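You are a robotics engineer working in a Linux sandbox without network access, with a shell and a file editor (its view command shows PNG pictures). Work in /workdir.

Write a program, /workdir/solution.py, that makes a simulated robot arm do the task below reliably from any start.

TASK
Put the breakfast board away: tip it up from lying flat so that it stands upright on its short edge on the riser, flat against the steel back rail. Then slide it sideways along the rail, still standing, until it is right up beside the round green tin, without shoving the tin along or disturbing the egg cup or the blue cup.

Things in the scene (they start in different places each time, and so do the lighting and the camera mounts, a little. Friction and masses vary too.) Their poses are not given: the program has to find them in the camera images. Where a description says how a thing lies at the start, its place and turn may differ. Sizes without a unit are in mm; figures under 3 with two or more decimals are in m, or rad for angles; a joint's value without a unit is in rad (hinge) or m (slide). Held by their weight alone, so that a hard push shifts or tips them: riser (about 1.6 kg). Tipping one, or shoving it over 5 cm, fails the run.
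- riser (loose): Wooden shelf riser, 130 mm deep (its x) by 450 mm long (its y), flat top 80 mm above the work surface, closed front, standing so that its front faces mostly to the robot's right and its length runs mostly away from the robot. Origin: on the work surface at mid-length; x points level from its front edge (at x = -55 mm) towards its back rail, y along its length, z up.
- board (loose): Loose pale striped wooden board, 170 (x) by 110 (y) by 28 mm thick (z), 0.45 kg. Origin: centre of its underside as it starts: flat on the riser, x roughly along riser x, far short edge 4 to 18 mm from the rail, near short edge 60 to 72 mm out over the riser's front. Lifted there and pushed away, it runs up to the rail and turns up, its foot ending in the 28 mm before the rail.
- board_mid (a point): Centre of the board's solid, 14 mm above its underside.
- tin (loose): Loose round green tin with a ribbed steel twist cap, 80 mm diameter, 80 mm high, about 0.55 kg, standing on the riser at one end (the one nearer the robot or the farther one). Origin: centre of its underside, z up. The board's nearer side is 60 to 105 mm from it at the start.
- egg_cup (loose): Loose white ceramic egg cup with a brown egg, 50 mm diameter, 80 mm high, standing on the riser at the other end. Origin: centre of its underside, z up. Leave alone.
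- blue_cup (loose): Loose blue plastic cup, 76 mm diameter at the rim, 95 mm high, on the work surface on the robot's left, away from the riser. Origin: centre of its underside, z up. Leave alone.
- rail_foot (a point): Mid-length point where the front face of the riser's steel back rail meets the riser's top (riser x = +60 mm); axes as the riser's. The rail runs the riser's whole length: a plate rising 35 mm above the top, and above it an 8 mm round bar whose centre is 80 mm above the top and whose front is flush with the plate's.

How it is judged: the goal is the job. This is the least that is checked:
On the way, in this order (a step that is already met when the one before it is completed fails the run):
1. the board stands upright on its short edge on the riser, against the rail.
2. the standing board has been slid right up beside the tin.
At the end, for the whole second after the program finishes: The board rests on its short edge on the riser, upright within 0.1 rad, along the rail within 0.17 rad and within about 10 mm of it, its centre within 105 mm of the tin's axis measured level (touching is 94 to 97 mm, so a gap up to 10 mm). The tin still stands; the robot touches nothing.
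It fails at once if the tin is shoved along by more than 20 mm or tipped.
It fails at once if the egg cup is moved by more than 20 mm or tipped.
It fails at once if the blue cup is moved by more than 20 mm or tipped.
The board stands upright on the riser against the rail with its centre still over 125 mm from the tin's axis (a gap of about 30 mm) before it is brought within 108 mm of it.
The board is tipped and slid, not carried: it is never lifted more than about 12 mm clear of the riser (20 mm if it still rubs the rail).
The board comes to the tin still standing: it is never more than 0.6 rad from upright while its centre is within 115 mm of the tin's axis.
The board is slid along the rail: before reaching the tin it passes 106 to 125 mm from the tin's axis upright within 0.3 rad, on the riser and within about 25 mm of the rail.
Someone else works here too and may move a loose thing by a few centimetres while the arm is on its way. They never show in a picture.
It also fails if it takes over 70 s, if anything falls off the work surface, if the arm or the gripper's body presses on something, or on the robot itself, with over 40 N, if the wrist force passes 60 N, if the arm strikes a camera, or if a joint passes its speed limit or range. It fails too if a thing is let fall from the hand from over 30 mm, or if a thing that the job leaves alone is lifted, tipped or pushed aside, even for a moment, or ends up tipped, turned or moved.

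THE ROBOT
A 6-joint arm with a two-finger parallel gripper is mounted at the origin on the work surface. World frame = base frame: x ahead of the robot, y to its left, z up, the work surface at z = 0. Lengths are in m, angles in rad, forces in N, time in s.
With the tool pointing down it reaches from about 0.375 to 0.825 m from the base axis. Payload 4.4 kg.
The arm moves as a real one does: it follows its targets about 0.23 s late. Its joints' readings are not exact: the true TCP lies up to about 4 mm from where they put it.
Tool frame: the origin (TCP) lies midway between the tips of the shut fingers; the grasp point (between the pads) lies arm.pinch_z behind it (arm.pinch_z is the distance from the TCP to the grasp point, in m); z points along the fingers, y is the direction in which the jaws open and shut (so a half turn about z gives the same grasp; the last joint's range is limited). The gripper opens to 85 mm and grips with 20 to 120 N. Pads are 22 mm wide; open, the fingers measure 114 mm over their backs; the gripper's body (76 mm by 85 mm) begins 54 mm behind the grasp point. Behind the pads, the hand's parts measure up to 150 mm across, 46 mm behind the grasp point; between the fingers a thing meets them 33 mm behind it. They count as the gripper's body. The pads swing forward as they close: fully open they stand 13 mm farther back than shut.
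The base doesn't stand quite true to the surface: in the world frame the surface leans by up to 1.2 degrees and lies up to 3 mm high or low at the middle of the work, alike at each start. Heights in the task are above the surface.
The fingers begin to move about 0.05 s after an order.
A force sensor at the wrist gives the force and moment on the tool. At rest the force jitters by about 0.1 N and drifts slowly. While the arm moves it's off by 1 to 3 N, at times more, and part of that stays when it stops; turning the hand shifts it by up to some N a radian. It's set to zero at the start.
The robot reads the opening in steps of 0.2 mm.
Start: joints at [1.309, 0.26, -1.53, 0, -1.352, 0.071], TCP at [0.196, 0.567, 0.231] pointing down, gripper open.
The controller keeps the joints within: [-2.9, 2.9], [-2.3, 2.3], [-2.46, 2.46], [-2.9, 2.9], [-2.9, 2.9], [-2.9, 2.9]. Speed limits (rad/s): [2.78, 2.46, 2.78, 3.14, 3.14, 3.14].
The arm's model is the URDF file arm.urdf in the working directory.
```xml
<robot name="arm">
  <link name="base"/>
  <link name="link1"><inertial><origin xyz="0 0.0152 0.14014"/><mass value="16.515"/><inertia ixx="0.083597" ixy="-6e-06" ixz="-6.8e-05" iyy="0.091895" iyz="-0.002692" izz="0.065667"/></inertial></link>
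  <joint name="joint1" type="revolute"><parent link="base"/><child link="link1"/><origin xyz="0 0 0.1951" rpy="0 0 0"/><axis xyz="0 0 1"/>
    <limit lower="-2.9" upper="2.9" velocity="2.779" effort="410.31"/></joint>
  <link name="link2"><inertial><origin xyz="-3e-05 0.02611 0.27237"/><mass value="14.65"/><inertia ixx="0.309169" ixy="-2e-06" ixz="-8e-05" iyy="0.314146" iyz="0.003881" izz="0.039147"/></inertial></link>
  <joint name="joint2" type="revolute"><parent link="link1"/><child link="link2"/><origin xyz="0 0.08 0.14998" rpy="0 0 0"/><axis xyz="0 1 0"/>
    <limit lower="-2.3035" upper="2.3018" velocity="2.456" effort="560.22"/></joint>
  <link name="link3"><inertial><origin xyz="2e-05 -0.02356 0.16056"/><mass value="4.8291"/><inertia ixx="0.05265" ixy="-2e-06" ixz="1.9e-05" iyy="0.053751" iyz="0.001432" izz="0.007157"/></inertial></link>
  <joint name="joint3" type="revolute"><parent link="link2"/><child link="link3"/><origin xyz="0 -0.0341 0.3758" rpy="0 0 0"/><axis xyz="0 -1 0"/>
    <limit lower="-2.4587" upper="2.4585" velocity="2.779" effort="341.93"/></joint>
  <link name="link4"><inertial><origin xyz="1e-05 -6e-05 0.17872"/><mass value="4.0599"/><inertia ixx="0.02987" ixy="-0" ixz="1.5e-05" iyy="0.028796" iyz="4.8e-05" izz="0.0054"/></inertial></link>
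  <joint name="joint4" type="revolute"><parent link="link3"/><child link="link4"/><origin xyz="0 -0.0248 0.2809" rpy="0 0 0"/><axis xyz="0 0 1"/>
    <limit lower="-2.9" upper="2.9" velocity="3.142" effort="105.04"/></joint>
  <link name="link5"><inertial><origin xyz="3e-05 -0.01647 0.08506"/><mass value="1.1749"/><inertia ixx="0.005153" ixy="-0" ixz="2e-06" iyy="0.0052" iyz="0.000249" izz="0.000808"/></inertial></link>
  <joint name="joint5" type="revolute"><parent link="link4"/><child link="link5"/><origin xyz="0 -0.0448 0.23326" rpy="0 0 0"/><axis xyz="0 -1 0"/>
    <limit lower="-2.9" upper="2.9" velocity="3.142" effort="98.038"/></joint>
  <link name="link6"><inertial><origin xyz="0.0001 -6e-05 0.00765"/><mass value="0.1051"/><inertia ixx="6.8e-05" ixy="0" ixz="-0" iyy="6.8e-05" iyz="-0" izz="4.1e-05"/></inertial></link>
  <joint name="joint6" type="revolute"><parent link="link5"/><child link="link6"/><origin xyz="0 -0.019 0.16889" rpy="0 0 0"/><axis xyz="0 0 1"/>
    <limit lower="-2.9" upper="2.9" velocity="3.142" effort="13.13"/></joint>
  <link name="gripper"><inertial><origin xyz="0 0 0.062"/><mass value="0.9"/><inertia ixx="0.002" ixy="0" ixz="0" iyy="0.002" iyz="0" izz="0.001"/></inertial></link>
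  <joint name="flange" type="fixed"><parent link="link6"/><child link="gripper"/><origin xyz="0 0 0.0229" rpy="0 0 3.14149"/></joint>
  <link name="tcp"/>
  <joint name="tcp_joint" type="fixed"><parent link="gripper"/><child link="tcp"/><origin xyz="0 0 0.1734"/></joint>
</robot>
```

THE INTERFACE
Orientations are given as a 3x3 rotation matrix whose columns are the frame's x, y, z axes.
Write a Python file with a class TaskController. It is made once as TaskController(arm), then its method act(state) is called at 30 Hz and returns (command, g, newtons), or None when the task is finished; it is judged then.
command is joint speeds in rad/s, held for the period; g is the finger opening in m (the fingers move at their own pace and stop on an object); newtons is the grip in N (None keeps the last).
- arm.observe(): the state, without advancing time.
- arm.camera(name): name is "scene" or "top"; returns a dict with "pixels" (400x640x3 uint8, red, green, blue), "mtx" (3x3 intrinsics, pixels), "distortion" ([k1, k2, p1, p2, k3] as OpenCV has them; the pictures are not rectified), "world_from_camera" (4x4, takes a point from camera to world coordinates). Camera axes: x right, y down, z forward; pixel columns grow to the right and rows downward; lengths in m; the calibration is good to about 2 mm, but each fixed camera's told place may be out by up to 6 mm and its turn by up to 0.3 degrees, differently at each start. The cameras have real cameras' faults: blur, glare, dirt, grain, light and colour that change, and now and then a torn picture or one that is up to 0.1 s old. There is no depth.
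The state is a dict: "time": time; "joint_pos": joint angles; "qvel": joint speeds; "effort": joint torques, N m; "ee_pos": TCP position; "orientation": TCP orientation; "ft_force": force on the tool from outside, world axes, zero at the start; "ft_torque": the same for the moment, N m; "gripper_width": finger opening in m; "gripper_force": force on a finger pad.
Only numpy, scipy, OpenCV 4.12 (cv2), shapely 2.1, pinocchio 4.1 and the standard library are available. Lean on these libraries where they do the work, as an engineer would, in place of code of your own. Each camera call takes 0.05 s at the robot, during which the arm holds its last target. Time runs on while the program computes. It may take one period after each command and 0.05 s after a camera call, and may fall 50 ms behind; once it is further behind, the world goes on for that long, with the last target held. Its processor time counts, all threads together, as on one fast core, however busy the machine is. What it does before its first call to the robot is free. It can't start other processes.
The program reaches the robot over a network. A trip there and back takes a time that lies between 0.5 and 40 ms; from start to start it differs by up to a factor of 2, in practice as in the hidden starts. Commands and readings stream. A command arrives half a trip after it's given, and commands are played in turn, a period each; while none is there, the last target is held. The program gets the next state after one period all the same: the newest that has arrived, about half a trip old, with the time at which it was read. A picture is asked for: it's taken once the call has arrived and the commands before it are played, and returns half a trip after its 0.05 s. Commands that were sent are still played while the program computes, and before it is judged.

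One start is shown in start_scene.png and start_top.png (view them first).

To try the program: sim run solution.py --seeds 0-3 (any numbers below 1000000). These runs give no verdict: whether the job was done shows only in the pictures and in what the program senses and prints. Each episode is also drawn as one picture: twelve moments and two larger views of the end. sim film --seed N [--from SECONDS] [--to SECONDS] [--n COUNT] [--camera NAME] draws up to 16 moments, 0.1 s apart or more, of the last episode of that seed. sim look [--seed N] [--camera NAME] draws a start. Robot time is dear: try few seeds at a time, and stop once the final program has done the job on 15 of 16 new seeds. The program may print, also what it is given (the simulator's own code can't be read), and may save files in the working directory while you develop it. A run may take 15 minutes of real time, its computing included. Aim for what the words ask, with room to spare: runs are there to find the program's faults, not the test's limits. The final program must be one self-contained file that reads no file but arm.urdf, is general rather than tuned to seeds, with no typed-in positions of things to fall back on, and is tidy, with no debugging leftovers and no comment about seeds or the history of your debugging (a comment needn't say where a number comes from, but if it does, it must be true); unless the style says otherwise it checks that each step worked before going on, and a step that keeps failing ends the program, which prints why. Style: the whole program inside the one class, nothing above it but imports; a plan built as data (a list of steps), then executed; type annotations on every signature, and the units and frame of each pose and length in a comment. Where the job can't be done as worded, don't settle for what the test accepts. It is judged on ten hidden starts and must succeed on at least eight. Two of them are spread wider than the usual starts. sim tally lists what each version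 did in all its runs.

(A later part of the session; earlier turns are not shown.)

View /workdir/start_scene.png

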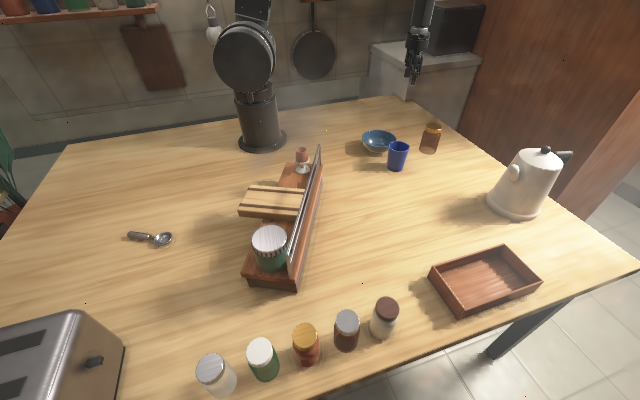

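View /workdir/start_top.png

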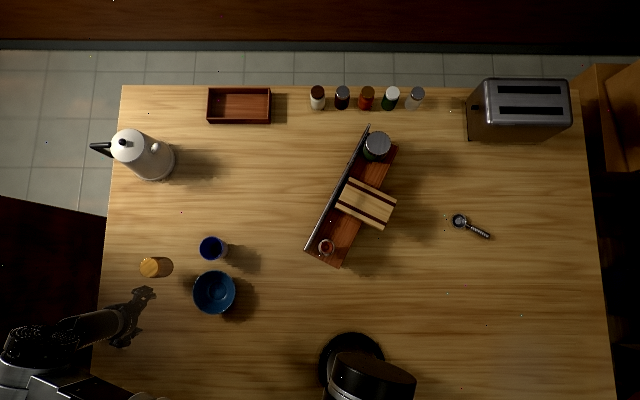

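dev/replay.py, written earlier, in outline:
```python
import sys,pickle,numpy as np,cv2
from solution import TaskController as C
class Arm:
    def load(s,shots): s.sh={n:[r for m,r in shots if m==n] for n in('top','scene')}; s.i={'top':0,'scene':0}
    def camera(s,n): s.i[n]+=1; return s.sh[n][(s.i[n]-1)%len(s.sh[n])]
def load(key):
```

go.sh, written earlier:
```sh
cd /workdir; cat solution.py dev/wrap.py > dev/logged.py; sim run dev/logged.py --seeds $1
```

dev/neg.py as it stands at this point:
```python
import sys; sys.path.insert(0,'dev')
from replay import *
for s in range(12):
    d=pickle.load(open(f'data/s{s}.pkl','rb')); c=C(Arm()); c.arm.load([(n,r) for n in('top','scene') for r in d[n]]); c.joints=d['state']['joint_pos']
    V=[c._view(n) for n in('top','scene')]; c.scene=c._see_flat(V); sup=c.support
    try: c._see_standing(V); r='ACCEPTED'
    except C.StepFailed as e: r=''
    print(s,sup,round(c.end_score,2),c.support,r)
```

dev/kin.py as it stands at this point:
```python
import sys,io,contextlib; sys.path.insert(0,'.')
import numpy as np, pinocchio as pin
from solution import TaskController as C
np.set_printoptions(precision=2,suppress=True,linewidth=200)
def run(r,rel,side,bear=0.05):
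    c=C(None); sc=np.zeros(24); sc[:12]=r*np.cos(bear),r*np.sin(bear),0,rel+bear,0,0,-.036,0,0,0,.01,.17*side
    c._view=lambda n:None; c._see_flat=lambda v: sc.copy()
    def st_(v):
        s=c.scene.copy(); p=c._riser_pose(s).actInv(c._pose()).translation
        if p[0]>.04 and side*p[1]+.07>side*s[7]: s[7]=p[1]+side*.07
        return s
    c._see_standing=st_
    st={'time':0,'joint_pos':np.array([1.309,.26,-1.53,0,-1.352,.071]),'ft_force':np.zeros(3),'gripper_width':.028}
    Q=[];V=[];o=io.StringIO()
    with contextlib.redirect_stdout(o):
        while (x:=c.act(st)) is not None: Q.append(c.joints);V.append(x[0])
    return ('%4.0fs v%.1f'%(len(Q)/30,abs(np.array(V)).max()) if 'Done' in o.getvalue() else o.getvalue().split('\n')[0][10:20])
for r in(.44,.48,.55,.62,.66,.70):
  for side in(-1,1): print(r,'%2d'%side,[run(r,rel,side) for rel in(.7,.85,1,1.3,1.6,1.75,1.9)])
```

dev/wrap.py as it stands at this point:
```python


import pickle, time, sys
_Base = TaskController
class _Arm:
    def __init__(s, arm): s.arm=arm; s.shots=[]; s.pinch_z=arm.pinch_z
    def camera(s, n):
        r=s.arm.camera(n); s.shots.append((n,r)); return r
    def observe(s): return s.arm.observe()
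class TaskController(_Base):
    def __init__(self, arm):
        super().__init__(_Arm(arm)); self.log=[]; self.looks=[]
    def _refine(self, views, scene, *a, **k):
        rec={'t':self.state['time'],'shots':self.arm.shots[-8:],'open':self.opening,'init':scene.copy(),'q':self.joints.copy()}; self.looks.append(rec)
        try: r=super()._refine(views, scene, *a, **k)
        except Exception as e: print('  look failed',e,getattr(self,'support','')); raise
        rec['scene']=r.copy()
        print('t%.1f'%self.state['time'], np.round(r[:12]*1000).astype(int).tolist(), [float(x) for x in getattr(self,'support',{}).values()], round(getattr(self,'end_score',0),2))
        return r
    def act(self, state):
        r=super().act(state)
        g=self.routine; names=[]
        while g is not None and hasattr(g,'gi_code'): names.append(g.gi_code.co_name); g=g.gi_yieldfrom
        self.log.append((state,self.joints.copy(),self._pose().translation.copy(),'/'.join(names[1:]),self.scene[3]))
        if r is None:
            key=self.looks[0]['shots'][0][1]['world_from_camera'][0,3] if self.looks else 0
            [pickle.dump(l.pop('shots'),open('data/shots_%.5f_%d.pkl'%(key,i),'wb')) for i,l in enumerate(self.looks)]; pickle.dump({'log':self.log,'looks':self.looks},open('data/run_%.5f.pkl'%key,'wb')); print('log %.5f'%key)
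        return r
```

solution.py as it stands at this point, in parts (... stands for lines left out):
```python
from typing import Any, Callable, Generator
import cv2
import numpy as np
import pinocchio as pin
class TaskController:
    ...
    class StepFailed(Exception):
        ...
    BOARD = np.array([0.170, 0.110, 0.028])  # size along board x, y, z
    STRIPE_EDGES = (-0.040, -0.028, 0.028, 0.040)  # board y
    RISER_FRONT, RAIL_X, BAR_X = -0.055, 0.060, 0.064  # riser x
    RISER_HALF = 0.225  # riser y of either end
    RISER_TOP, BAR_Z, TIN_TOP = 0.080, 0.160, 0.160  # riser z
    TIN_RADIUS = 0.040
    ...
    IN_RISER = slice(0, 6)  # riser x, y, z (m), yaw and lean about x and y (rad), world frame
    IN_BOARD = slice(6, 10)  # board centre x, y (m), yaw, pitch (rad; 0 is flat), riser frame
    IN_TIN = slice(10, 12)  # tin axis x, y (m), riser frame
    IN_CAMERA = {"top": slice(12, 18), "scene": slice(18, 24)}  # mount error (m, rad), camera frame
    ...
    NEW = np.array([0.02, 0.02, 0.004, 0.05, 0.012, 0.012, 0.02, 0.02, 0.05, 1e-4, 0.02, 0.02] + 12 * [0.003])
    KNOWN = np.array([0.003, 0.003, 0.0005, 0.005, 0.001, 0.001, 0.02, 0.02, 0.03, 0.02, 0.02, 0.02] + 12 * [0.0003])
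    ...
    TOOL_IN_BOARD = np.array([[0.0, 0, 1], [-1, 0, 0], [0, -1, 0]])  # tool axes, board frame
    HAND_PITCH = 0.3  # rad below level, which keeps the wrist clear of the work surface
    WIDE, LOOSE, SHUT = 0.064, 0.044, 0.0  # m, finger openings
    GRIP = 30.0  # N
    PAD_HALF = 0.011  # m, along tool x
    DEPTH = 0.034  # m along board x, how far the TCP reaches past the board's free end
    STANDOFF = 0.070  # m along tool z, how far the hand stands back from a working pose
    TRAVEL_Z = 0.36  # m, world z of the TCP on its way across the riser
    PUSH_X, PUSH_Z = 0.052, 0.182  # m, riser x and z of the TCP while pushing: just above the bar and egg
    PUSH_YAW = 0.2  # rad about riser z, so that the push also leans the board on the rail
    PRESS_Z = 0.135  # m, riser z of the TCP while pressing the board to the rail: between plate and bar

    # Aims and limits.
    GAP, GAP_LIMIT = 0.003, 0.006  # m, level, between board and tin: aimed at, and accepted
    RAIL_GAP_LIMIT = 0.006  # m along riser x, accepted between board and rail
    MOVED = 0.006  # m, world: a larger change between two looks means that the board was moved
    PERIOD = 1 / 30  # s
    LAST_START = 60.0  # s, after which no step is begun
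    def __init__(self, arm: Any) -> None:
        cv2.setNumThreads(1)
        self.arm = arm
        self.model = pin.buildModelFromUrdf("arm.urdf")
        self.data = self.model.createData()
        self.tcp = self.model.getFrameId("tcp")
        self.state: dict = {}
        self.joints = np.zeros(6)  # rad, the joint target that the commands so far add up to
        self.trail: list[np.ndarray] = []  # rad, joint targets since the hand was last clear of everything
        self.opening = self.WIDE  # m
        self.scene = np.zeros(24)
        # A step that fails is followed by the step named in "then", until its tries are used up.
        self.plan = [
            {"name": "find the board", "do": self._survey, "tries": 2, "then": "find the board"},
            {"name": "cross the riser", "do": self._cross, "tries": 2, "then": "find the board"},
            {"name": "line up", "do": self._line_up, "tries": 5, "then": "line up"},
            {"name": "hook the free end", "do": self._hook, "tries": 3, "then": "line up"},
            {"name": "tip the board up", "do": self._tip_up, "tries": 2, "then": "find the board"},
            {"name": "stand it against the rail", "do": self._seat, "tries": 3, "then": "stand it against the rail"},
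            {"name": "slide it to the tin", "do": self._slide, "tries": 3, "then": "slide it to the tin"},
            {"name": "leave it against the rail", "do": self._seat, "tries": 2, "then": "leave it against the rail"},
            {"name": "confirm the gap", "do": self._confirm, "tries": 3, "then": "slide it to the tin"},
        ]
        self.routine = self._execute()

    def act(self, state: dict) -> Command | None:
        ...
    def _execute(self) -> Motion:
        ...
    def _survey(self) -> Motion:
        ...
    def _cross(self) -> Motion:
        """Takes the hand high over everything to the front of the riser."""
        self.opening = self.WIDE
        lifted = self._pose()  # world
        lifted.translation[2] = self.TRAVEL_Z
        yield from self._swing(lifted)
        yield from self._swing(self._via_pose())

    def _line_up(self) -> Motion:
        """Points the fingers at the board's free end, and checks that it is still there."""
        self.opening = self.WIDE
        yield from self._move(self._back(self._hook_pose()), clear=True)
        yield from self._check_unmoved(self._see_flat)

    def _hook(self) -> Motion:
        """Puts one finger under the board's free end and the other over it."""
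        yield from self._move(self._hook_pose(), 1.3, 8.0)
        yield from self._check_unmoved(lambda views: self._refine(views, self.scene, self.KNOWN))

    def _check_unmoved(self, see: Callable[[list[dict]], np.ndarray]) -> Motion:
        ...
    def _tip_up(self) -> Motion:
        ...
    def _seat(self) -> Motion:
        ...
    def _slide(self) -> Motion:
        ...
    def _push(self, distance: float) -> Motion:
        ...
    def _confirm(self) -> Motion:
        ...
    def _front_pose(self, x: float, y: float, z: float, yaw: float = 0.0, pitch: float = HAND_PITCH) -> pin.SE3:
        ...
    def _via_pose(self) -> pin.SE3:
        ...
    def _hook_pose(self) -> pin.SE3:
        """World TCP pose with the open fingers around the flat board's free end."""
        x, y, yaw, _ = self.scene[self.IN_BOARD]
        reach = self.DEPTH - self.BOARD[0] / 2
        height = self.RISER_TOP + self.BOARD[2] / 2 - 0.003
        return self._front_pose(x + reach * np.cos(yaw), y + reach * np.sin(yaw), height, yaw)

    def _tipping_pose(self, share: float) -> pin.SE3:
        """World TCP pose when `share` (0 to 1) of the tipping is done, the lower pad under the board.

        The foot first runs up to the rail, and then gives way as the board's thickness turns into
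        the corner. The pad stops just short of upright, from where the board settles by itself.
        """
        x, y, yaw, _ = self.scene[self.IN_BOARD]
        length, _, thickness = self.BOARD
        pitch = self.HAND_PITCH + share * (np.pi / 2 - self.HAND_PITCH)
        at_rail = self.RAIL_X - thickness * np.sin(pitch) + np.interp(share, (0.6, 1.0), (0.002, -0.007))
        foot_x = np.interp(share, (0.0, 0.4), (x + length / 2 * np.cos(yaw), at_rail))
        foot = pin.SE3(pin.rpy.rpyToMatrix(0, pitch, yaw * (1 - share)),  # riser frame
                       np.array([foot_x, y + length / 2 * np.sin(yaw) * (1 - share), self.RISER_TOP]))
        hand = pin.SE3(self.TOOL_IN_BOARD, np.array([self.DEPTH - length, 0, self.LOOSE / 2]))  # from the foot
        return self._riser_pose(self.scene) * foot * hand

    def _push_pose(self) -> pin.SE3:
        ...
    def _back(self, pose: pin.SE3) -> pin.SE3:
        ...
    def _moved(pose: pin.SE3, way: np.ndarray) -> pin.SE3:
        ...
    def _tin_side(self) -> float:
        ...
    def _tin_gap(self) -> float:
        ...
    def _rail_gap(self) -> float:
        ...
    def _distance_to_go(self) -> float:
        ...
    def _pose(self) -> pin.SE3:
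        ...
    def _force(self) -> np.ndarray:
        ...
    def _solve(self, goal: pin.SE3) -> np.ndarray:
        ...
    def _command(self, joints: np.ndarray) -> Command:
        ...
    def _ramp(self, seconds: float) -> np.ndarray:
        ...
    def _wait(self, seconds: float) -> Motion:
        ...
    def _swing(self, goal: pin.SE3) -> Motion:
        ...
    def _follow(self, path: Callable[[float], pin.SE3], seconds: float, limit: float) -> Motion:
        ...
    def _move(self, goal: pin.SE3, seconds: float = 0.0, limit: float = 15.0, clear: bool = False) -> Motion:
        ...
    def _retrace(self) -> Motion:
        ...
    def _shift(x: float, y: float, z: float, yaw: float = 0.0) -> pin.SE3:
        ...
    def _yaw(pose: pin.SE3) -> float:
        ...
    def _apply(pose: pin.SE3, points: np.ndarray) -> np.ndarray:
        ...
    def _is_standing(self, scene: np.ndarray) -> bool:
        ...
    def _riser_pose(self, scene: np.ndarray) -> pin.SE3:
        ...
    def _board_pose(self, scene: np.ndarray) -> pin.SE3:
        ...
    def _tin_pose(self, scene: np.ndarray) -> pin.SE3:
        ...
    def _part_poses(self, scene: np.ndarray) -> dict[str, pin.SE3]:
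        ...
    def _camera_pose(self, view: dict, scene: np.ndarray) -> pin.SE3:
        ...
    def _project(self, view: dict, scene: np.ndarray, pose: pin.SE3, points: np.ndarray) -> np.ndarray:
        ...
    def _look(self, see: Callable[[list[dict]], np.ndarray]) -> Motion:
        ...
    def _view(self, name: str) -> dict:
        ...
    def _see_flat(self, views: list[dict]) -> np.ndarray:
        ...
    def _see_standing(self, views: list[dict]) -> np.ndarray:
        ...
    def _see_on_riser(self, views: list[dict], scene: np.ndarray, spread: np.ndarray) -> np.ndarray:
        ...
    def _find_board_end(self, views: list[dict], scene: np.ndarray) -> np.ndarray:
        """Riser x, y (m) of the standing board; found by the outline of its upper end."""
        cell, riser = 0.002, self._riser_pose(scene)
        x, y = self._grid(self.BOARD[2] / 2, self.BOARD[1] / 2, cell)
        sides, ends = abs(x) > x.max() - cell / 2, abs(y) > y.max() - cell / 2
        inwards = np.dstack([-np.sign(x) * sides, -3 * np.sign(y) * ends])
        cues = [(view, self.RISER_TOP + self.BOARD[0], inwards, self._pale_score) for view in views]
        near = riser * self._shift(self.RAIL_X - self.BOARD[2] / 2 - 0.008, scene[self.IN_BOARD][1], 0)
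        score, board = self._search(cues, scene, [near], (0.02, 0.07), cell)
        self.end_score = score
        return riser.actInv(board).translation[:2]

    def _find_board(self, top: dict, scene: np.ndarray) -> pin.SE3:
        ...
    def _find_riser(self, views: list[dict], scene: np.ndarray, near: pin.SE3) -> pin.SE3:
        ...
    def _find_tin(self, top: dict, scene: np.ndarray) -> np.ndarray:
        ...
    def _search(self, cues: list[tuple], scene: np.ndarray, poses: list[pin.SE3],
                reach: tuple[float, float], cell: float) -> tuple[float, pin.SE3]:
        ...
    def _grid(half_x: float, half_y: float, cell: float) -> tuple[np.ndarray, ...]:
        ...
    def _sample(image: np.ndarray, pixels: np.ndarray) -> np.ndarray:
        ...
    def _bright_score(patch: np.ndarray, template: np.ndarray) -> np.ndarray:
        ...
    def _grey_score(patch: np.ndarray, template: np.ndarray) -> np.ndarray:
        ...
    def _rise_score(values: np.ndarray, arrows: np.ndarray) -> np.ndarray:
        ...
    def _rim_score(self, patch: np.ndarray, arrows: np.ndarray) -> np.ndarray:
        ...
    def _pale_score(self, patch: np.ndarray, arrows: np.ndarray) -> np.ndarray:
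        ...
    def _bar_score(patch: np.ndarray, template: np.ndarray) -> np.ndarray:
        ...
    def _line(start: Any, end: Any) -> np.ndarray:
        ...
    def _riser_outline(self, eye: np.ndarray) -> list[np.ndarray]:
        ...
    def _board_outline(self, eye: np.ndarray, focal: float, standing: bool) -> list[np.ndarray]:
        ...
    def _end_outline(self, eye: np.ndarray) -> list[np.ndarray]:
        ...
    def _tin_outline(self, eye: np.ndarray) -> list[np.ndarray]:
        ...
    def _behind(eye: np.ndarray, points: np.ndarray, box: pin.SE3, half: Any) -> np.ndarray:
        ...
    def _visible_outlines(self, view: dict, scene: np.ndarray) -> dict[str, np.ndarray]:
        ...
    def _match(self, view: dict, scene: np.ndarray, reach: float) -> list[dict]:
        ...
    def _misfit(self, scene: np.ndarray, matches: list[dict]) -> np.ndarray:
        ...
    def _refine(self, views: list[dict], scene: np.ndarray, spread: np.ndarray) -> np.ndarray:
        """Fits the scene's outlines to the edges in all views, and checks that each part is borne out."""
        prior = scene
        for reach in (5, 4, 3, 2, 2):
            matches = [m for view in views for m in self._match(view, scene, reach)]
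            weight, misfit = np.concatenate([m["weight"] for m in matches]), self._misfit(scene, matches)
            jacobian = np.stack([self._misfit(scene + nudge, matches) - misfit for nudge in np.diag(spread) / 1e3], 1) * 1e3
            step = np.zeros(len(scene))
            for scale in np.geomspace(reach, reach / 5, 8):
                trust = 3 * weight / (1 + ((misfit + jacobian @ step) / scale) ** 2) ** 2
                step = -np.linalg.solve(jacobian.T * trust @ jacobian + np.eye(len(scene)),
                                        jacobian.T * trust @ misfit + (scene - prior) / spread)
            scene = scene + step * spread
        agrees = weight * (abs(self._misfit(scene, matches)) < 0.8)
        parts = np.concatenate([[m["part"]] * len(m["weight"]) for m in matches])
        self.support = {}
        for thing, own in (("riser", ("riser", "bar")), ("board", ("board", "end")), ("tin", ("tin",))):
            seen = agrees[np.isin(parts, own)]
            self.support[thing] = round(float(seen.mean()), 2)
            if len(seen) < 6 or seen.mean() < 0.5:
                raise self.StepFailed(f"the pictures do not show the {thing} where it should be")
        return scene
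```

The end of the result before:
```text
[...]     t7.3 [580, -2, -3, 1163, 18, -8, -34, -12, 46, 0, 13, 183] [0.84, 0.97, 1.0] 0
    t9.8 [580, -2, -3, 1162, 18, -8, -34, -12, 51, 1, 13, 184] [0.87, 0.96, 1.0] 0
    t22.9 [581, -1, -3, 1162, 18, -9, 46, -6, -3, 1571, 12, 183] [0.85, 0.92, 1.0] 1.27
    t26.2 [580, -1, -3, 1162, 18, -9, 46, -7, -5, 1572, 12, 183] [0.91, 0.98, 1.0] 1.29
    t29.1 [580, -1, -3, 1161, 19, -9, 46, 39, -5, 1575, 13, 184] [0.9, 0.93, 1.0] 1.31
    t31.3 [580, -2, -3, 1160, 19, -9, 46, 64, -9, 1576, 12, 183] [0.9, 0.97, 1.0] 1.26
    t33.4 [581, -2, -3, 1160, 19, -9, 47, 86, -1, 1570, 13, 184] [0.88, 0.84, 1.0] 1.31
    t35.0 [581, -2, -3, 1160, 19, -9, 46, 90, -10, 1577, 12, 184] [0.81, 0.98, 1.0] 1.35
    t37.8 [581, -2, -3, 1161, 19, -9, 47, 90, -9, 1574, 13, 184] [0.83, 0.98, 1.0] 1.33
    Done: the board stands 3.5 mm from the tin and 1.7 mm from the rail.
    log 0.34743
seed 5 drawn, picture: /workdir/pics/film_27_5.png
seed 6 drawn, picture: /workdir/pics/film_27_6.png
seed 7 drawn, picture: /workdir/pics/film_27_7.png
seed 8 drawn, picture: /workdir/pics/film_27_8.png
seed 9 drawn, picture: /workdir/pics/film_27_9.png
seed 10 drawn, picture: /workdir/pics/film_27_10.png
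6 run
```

```bash
cd /workdir; cat > dev/diff.py <<'E'
import sys; sys.path.insert(0,'dev')
from replay import *
T=[]
for key in sys.argv[1:]:
    L=load(key)['looks']; g=[]
    for l in (L[0],L[-1]):
        x=np.log(np.mean([r['pixels'] for n,r in l['shots'] if n=='scene'],0).mean(2)+10)[110:330,120:450]; g.append(np.clip((x-np.median(x))*130+150,0,255))
    im=cv2.resize(np.dstack([g[1],g[1],g[0]]).astype(np.uint8),None,fx=1.45,fy=1.45); cv2.putText(im,key,(5,20),0,.6,(0,0,0),2); T.append(im)
while len(T)%4: T.append(T[0]*0)
cv2.imwrite('dev/r.png',np.vstack([np.hstack(T[i:i+4]) for i in range(0,len(T),4)]))
E
python3 dev/diff.py 0.32832 0.31069 0.32208 0.33511 0.31173 0.32070 0.34785 0.30758 0.34267 0.32103 0.34743
```

View /workdir/dev/r.png

View /workdir/pics/film_27_10.png

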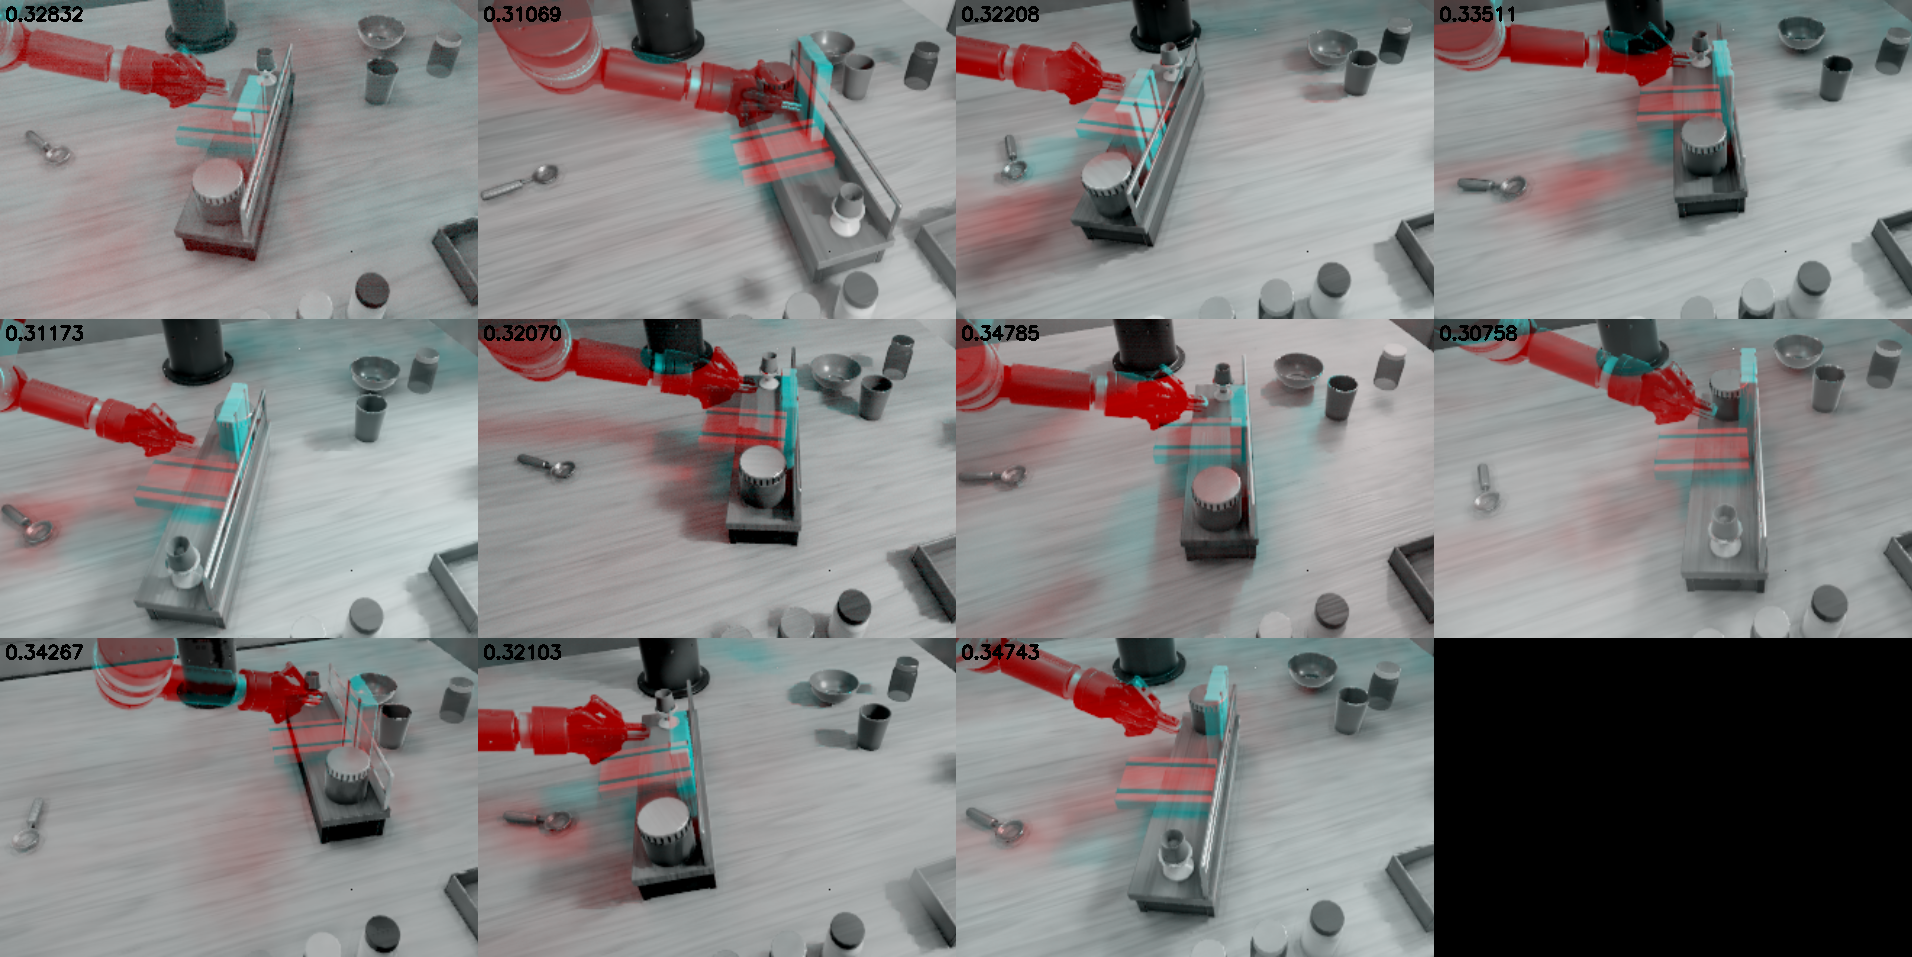

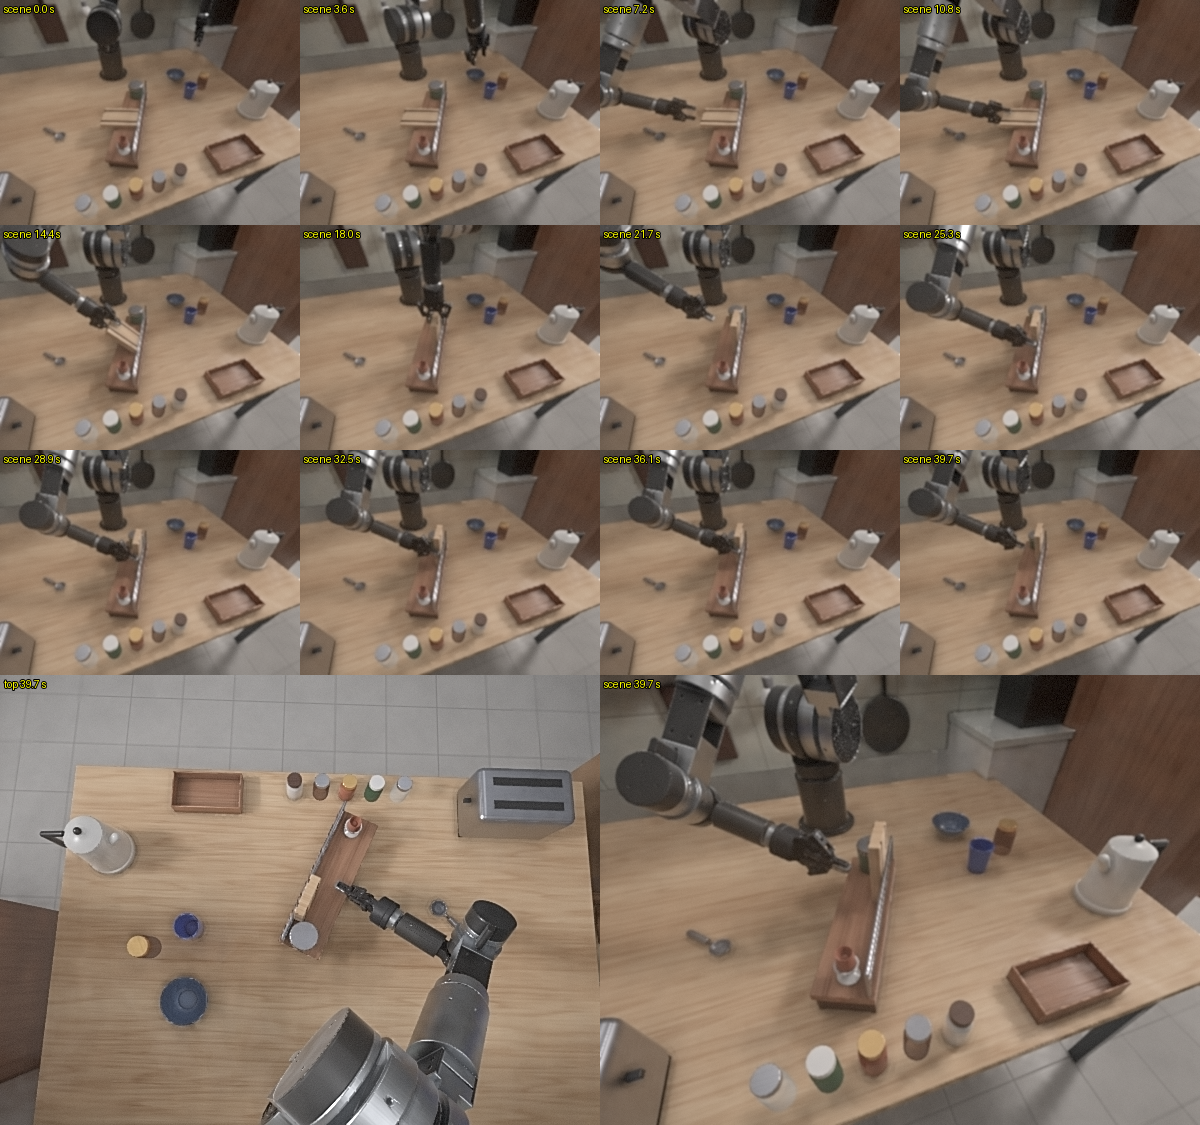

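```bash
cd /workdir; for s in $(seq 100 131); do sim look --seed $s --camera top; done | awk '{print $2}' > dev/looks.txt
cat > dev/lay.py <<'E'
import sys; sys.path.insert(0,'dev')
from replay import *
D=[pickle.load(open(f'data/s{s}.pkl','rb')) for s in range(12)]
cam=dict(D[0]['top'][0]); M=np.mean([d['top'][0]['world_from_camera'] for d in D],0); u,_,v=np.linalg.svd(M[:3,:3]); M[:3,:3]=u@v; cam['world_from_camera']=M
for f in open('dev/looks.txt').read().split():
    c=C(Arm()); c.arm.load([('top',{**cam,'pixels':cv2.imread(f)[...,::-1]})]); v=c._view('top'); sc=np.zeros(24)
    try:
        b=c._find_board(v,sc); r=c._find_riser([v],sc,b*c._shift(.036,0,0)); sc[:4]=*r.translation,c._yaw(r); t=c._find_tin(v,sc)
        print(np.round(sc[[0,1,3]],2),'r %.2f rel %.2f'%(np.hypot(*sc[:2]),sc[3]-np.arctan2(sc[1],sc[0])),np.round(r.actInv(b).translation[:2]*1e3),np.round(t*1e3))
    except C.StepFailed as e: print(f,e)
E
python3 dev/lay.py
cat > dev/occ.py <<'E'
import sys; sys.path.insert(0,'.')
import numpy as np, pinocchio as pin
from solution import TaskController as C
eye=np.array([.32,.07,1.22])
for x in(.52,.6,.66):
 for y in(-.13,.05,.22):
  row=[]
  for yaw in(1.0,1.3,1.62):
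    c=C(None); c.joints=np.array([1.309,.26,-1.53,0,-1.352,.071]); c.scene[:12]=x,y,0,yaw,0,0,.046,0,0,1.57,.01,.17; best=9
    try:
      c.joints=c._solve(c._via_pose())
      for by in(0,.08):
        c.scene[7]=by
        for p in(c._back(c._push_pose()),c._push_pose()):
          c.joints=c._solve(p); c._pose(); J=[c.data.oMi[i].translation.copy() for i in(2,3,4,5)]
          A=np.concatenate([np.linspace(J[i],J[i+1],20) for i in range(3)]); B=np.linspace(eye,c._tin_pose(c.scene).translation+(0,0,.08),60)
          best=min(best,np.linalg.norm(A[:,None]-B[None],axis=-1).min())
      row.append('%.2f'%best)
    except C.StepFailed: row.append('reach')
  print(x,y,row)
E
python3 dev/occ.py
```

```text
[0.55 0.05 1.15] r 0.56 rel 1.06 [-32.   2.] [  21. -168.]
[ 0.51 -0.02  1.36] r 0.51 rel 1.41 [-36.   9.] [  18. -195.]
[ 0.59 -0.01  1.28] r 0.59 rel 1.29 [-32.   0.] [ 27. 174.]
[ 0.61 -0.05  1.52] r 0.62 rel 1.60 [-32.  -9.] [ 12. 129.]
[ 0.5  -0.06  1.17] r 0.51 rel 1.29 [-32.   9.] [   3. -159.]
[0.6  0.14 1.33] r 0.61 rel 1.09 [-32. -12.] [  9. 153.]
[ 0.59 -0.01  1.35] r 0.59 rel 1.37 [-32. -15.] [  24. -183.]
[ 0.52 -0.06  1.44] r 0.52 rel 1.55 [-36. -15.] [   9. -180.]
[0.56 0.04 1.24] r 0.56 rel 1.16 [-36. -18.] [ 15. 180.]
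[ 0.53 -0.04  1.24] r 0.53 rel 1.31 [-36. -12.] [  15. -186.]
[0.54 0.09 1.35] r 0.55 rel 1.18 [-32.  11.] [  12. -171.]
[0.51 0.06 1.43] r 0.52 rel 1.32 [-36. -10.] [   9. -177.]
[0.57 0.12 1.11] r 0.58 rel 0.91 [-36.  -3.] [ 15. 180.]
[ 0.59 -0.08  1.4 ] r 0.60 rel 1.53 [-40.  14.] [ 12. 180.]
[ 0.61 -0.13  1.4 ] r 0.62 rel 1.61 [-36.  -5.] [ 24. 168.]
[0.57 0.07 1.51] r 0.58 rel 1.38 [-36. -19.] [  15. -195.]
[0.59 0.01 1.57] r 0.59 rel 1.55 [-32.  -4.] [ 15. 177.]
[0.52 0.02 1.27] r 0.52 rel 1.23 [-40. -11.] [   9. -180.]
[0.63 0.17 1.22] r 0.65 rel 0.95 [-28. -19.] [ 15. 180.]
[0.5  0.04 1.18] r 0.50 rel 1.10 [-36. -17.] [  12. -183.]
[ 0.53 -0.11  1.42] r 0.55 rel 1.62 [-40.   1.] [   9. -183.]
[0.51 0.   1.39] r 0.51 rel 1.38 [-36.   5.] [  21. -183.]
[ 0.61 -0.    1.24] r 0.61 rel 1.25 [-32.   3.] [ 24. 183.]
[ 0.59 -0.14  1.2 ] r 0.61 rel 1.43 [-36.   5.] [  9. 153.]
[0.59 0.01 1.46] r 0.59 rel 1.44 [-28.  11.] [ 21. 180.]
[ 0.57 -0.09  1.23] r 0.58 rel 1.38 [-36.   7.] [   6. -141.]
[0.49 0.14 1.57] r 0.51 rel 1.28 [-36. -10.] [  12. -177.]
[0.45 0.04 1.53] r 0.45 rel 1.44 [-36. -25.] [  18. -207.]
[ 0.63 -0.03  1.3 ] r 0.63 rel 1.34 [-40.   3.] [ 12. 180.]
[ 0.57 -0.11  1.54] r 0.58 rel 1.72 [-36.   9.] [ 18. 177.]
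[0.47 0.07 1.28] r 0.47 rel 1.13 [-36.  -0.] [   6. -165.]
[ 0.57 -0.04  1.18] r 0.57 rel 1.25 [-36.  16.] [  21. -180.]
0.52 -0.13 ['0.22', '0.17', '0.11']
0.52 0.05 ['0.25', '0.20', '0.15']
0.52 0.22 ['reach', '0.22', '0.17']
0.6 -0.13 ['0.23', '0.18', '0.12']
0.6 0.05 ['0.25', '0.20', '0.15']
0.6 0.22 ['0.26', '0.22', '0.17']
0.66 -0.13 ['0.24', '0.19', '0.12']
0.66 0.05 ['0.25', '0.21', '0.16']
0.66 0.22 ['0.26', '0.22', '0.17']
```

```bash
cd /workdir; python3 - <<'E'
s=open('solution.py').read()
def rep(a,b):
    global s
    assert a in s,a
    s=s.replace(a,b)
rep("PUSH_X, PUSH_Z = 0.052, 0.182","PUSH_X, PUSH_Z = 0.052, 0.187")
rep("        self.scene = np.zeros(24)\n        # A","        self.skew = 0.0  # rad about board z, how far from square the hand hooks the board\n        self.scene = np.zeros(24)\n        # A")
rep('''        self.opening = self.WIDE
        yield from self._move(self._back(self._hook_pose()), clear=True)
''','''        self.opening = self.WIDE
        self._choose_skew()
        yield from self._move(self._back(self._hook_pose()), clear=True)
''')
rep('''    def _hook(self)''','''    def _choose_skew(self) -> None:
        """Takes the least skew with which the elbow is neither nearly straight nor nearly folded."""
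        for self.skew in (0.0, -0.2, 0.2, -0.4, 0.4):
            poses = [self._back(self._hook_pose()), *map(self._tipping_pose, (0.0, 0.5, 1.0))]  # world
            try:
                if all(0.6 < abs(self._solve(pose)[2]) < 2.35 for pose in poses):
                    return
            except self.StepFailed:
                continue
        raise self.StepFailed("the board is out of the arm's reach")

    def _hook(self)''')
rep('''        return self._front_pose(x + reach * np.cos(yaw), y + reach * np.sin(yaw), height, yaw)
''','''        return self._skewed(self._front_pose(x + reach * np.cos(yaw), y + reach * np.sin(yaw), height, yaw))
''')
rep('''        return self._riser_pose(self.scene) * foot * hand
''','''        return self._skewed(self._riser_pose(self.scene) * foot * hand)

    def _skewed(self, pose: pin.SE3) -> pin.SE3:
        """A world TCP pose turned by the chosen skew in the plane of the pads."""
        return pose * pin.SE3(pin.rpy.rpyToMatrix(0, -self.skew, 0), np.zeros(3))
''')
rep('''        self.end_score = score
''','''        if score < 0.65:
            raise self.StepFailed("no standing board is in sight")
''')
a=s.index("        self.support = {}")
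s=s[:a]+'''        for thing, own in (("riser", ("riser", "bar")), ("board", ("board", "end")), ("tin", ("tin",))):
            seen = agrees[np.isin(parts, own)]
            if len(seen) < 6 or seen.mean() < 0.45:
                raise self.StepFailed(f"the pictures do not show the {thing} where it should be")
        return scene
'''
open('solution.py','w').write(s)
s=open('dev/kin.py').read()
s=s.replace("def run(r,rel,side,bear=0.05):","def run(x,y,yaw,side):").replace("r*np.cos(bear),r*np.sin(bear),0,rel+bear","x,y,0,yaw").replace("c._see_standing=st_","c._see_standing=st_; c._refine=lambda v,s,k:s")
s=s.replace("'%4.0fs v%.1f'%(len(Q)/30,abs(np.array(V)).max())","'%3.0fs v%.1f %+.1f'%(len(Q)/30,abs(np.array(V)).max(),c.skew)")
s=s[:s.index("for r in(")]+'''for x,side in((.42,-1),(.5,-1),(.61,-1),(.51,1),(.58,1),(.67,1)):
  for y in(-.2,0,.25): print(x,y,'%2d'%side,[run(x,y,yaw,side) for yaw in(.95,1.1,1.55,1.7)])
'''
open('dev/kin.py','w').write(s)
s=open('dev/wrap.py').read()
s=s.replace(", [float(x) for x in getattr(self,'support',{}).values()], round(getattr(self,'end_score',0),2))",", 'skew', self.skew)")
open('dev/wrap.py','w').write(s)
E
python3 dev/kin.py;  for s in 129 112; do bash dev/go.sh $s | sed 's/peaks (.*limit)//'; done
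```

```text
0.42 -0.2 -1 [' 34s v1.1 +0.0', ' 34s v1.1 +0.0', ' 33s v1.1 +0.0', ' 34s v1.1 -0.2']
0.42 0 -1 [' 34s v1.1 +0.0', ' 34s v1.1 +0.0', ' 33s v1.1 +0.0', ' 33s v1.1 +0.0']
0.42 0.25 -1 ['cross the ', 'line up: t', ' 33s v1.0 +0.0', ' 33s v1.0 +0.0']
0.5 -0.2 -1 [' 34s v1.1 +0.0', ' 34s v1.1 +0.0', ' 34s v1.1 -0.2', ' 34s v1.1 -0.4']
0.5 0 -1 [' 34s v1.1 +0.0', ' 34s v1.1 +0.0', ' 33s v1.1 +0.0', ' 33s v1.1 +0.0']
0.5 0.25 -1 ['tip the bo', ' 33s v1.0 +0.0', ' 33s v1.0 +0.0', ' 33s v1.0 +0.0']
0.61 -0.2 -1 [' 34s v1.1 +0.0', ' 33s v1.1 +0.0', ' 34s v1.1 -0.4', 'line up: t']
0.61 0 -1 [' 33s v1.1 +0.0', ' 33s v1.1 +0.0', ' 33s v1.1 +0.0', ' 33s v1.0 -0.2']
0.61 0.25 -1 [' 33s v1.0 +0.0', ' 33s v1.0 +0.0', ' 33s v1.0 +0.0', ' 33s v1.0 +0.0']
0.51 -0.2  1 [' 34s v1.1 +0.0', ' 34s v1.1 +0.0', ' 34s v1.1 -0.2', ' 34s v1.1 -0.4']
0.51 0  1 [' 34s v1.1 +0.0', ' 33s v1.1 +0.0', ' 33s v1.1 +0.0', ' 33s v1.1 +0.0']
0.51 0.25  1 ['slide it t', 'slide it t', ' 33s v1.0 +0.0', ' 33s v1.0 +0.0']
0.58 -0.2  1 [' 34s v1.1 +0.0', ' 34s v1.1 +0.0', ' 34s v1.1 -0.4', 'line up: t']
0.58 0  1 [' 33s v1.1 +0.0', ' 33s v1.1 +0.0', ' 33s v1.1 +0.0', ' 33s v1.0 +0.0']
0.58 0.25  1 [' 33s v1.1 +0.0', ' 33s v1.0 +0.0', ' 33s v1.0 +0.0', ' 33s v1.0 +0.0']
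0.67 -0.2  1 [' 34s v1.1 +0.0', ' 33s v1.1 +0.0', ' 34s v1.1 -0.4', 'cross the ']
0.67 0  1 [' 33s v1.1 +0.0', ' 33s v1.1 +0.0', ' 33s v1.0 +0.0', ' 33s v1.0 -0.2']
0.67 0.25  1 [' 33s v1.0 +0.0', ' 33s v1.0 +0.0', ' 33s v1.0 +0.0', ' 33s v1.0 +0.0']
seed 129: ran (46.69 s, 0.47 s of it while the program computed)
  : {'wrist_N': 3.67, 'joint_speed': 0.38}
  printed:
    t0.4 [576, -88, -3, 1506, 7, -9, -34, 8, -23, 0, 19, 176] skew 0.0
    t7.4 [576, -88, -4, 1506, 6, -6, -33, 9, -18, 0, 19, 176] skew 0.0
    t9.8 [576, -88, -4, 1506, 6, -6, -33, 9, -20, -3, 19, 177] skew 0.0
    t22.8 [576, -88, -4, 1504, 6, -6, 43, 7, 3, 1566, 18, 177] skew 0.0
    t26.1 [576, -88, -4, 1504, 6, -6, 44, 8, 8, 1567, 18, 177] skew 0.0
    t28.6 [576, -87, -4, 1502, 6, -6, 44, 40, -5, 1565, 17, 176] skew 0.0
    t30.8 [576, -87, -4, 1501, 6, -6, 44, 62, -6, 1564, 16, 176] skew 0.0
    t32.7 [576, -87, -4, 1502, 6, -6, 44, 80, 0, 1565, 16, 176] skew 0.0
    t35.4 [576, -88, -4, 1502, 6, -6, 45, 77, -7, 1562, 17, 176] skew 0.0
    Could not confirm the gap: the board is 7 mm from the tin.
    t38.9 [576, -87, -4, 1502, 6, -6, 44, 78, -1, 1564, 17, 176] skew 0.0
    t40.5 [575, -87, -4, 1501, 6, -6, 44, 78, -3, 1562, 16, 176] skew 0.0
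    t42.1 [575, -87, -4, 1502, 6, -6, 45, 80, -3, 1564, 16, 176] skew 0.0
    t44.8 [575, -88, -4, 1503, 6, -6, 45, 80, -8, 1561, 17, 176] skew 0.0
    Done: the board stands 3.7 mm from the tin and 2.6 mm from the rail.
    log 0.34787
seed 129 drawn, picture: /workdir/pics/film_28_129.png
1 run
seed 112: ran (39.33 s, 0.47 s of it while the program computed)
  : {'wrist_N': 2.74, 'joint_speed': 0.37}
  printed:
    t0.4 [561, 119, -1, 1108, 5, 0, -38, 1, -32, 0, 11, 183] skew 0.0
    t7.1 [561, 119, 0, 1109, 8, -2, -38, 0, -34, 0, 11, 182] skew 0.0
    t9.4 [561, 119, 0, 1109, 8, -2, -38, 0, -34, -3, 10, 182] skew 0.0
    t22.7 [561, 119, 0, 1109, 8, -2, 45, -1, -18, 1558, 11, 182] skew 0.0
    t25.9 [561, 119, 0, 1109, 8, -2, 45, -1, -13, 1558, 11, 182] skew 0.0
    t28.7 [561, 119, 0, 1107, 8, -2, 45, 42, -11, 1554, 10, 182] skew 0.0
    t30.9 [561, 119, 0, 1107, 7, -2, 45, 66, -12, 1557, 9, 182] skew 0.0
    t33.0 [561, 119, 0, 1106, 7, -2, 45, 84, -7, 1558, 9, 182] skew 0.0
    t34.7 [561, 119, 0, 1106, 7, -2, 45, 90, -3, 1559, 9, 182] skew 0.0
    t37.4 [561, 119, 0, 1106, 7, -2, 45, 91, -15, 1559, 10, 182] skew 0.0
    Done: the board stands 1.2 mm from the tin and 2.5 mm from the rail.
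    log 0.31505
seed 112 drawn, picture: /workdir/pics/film_29_112.png
1 run
```

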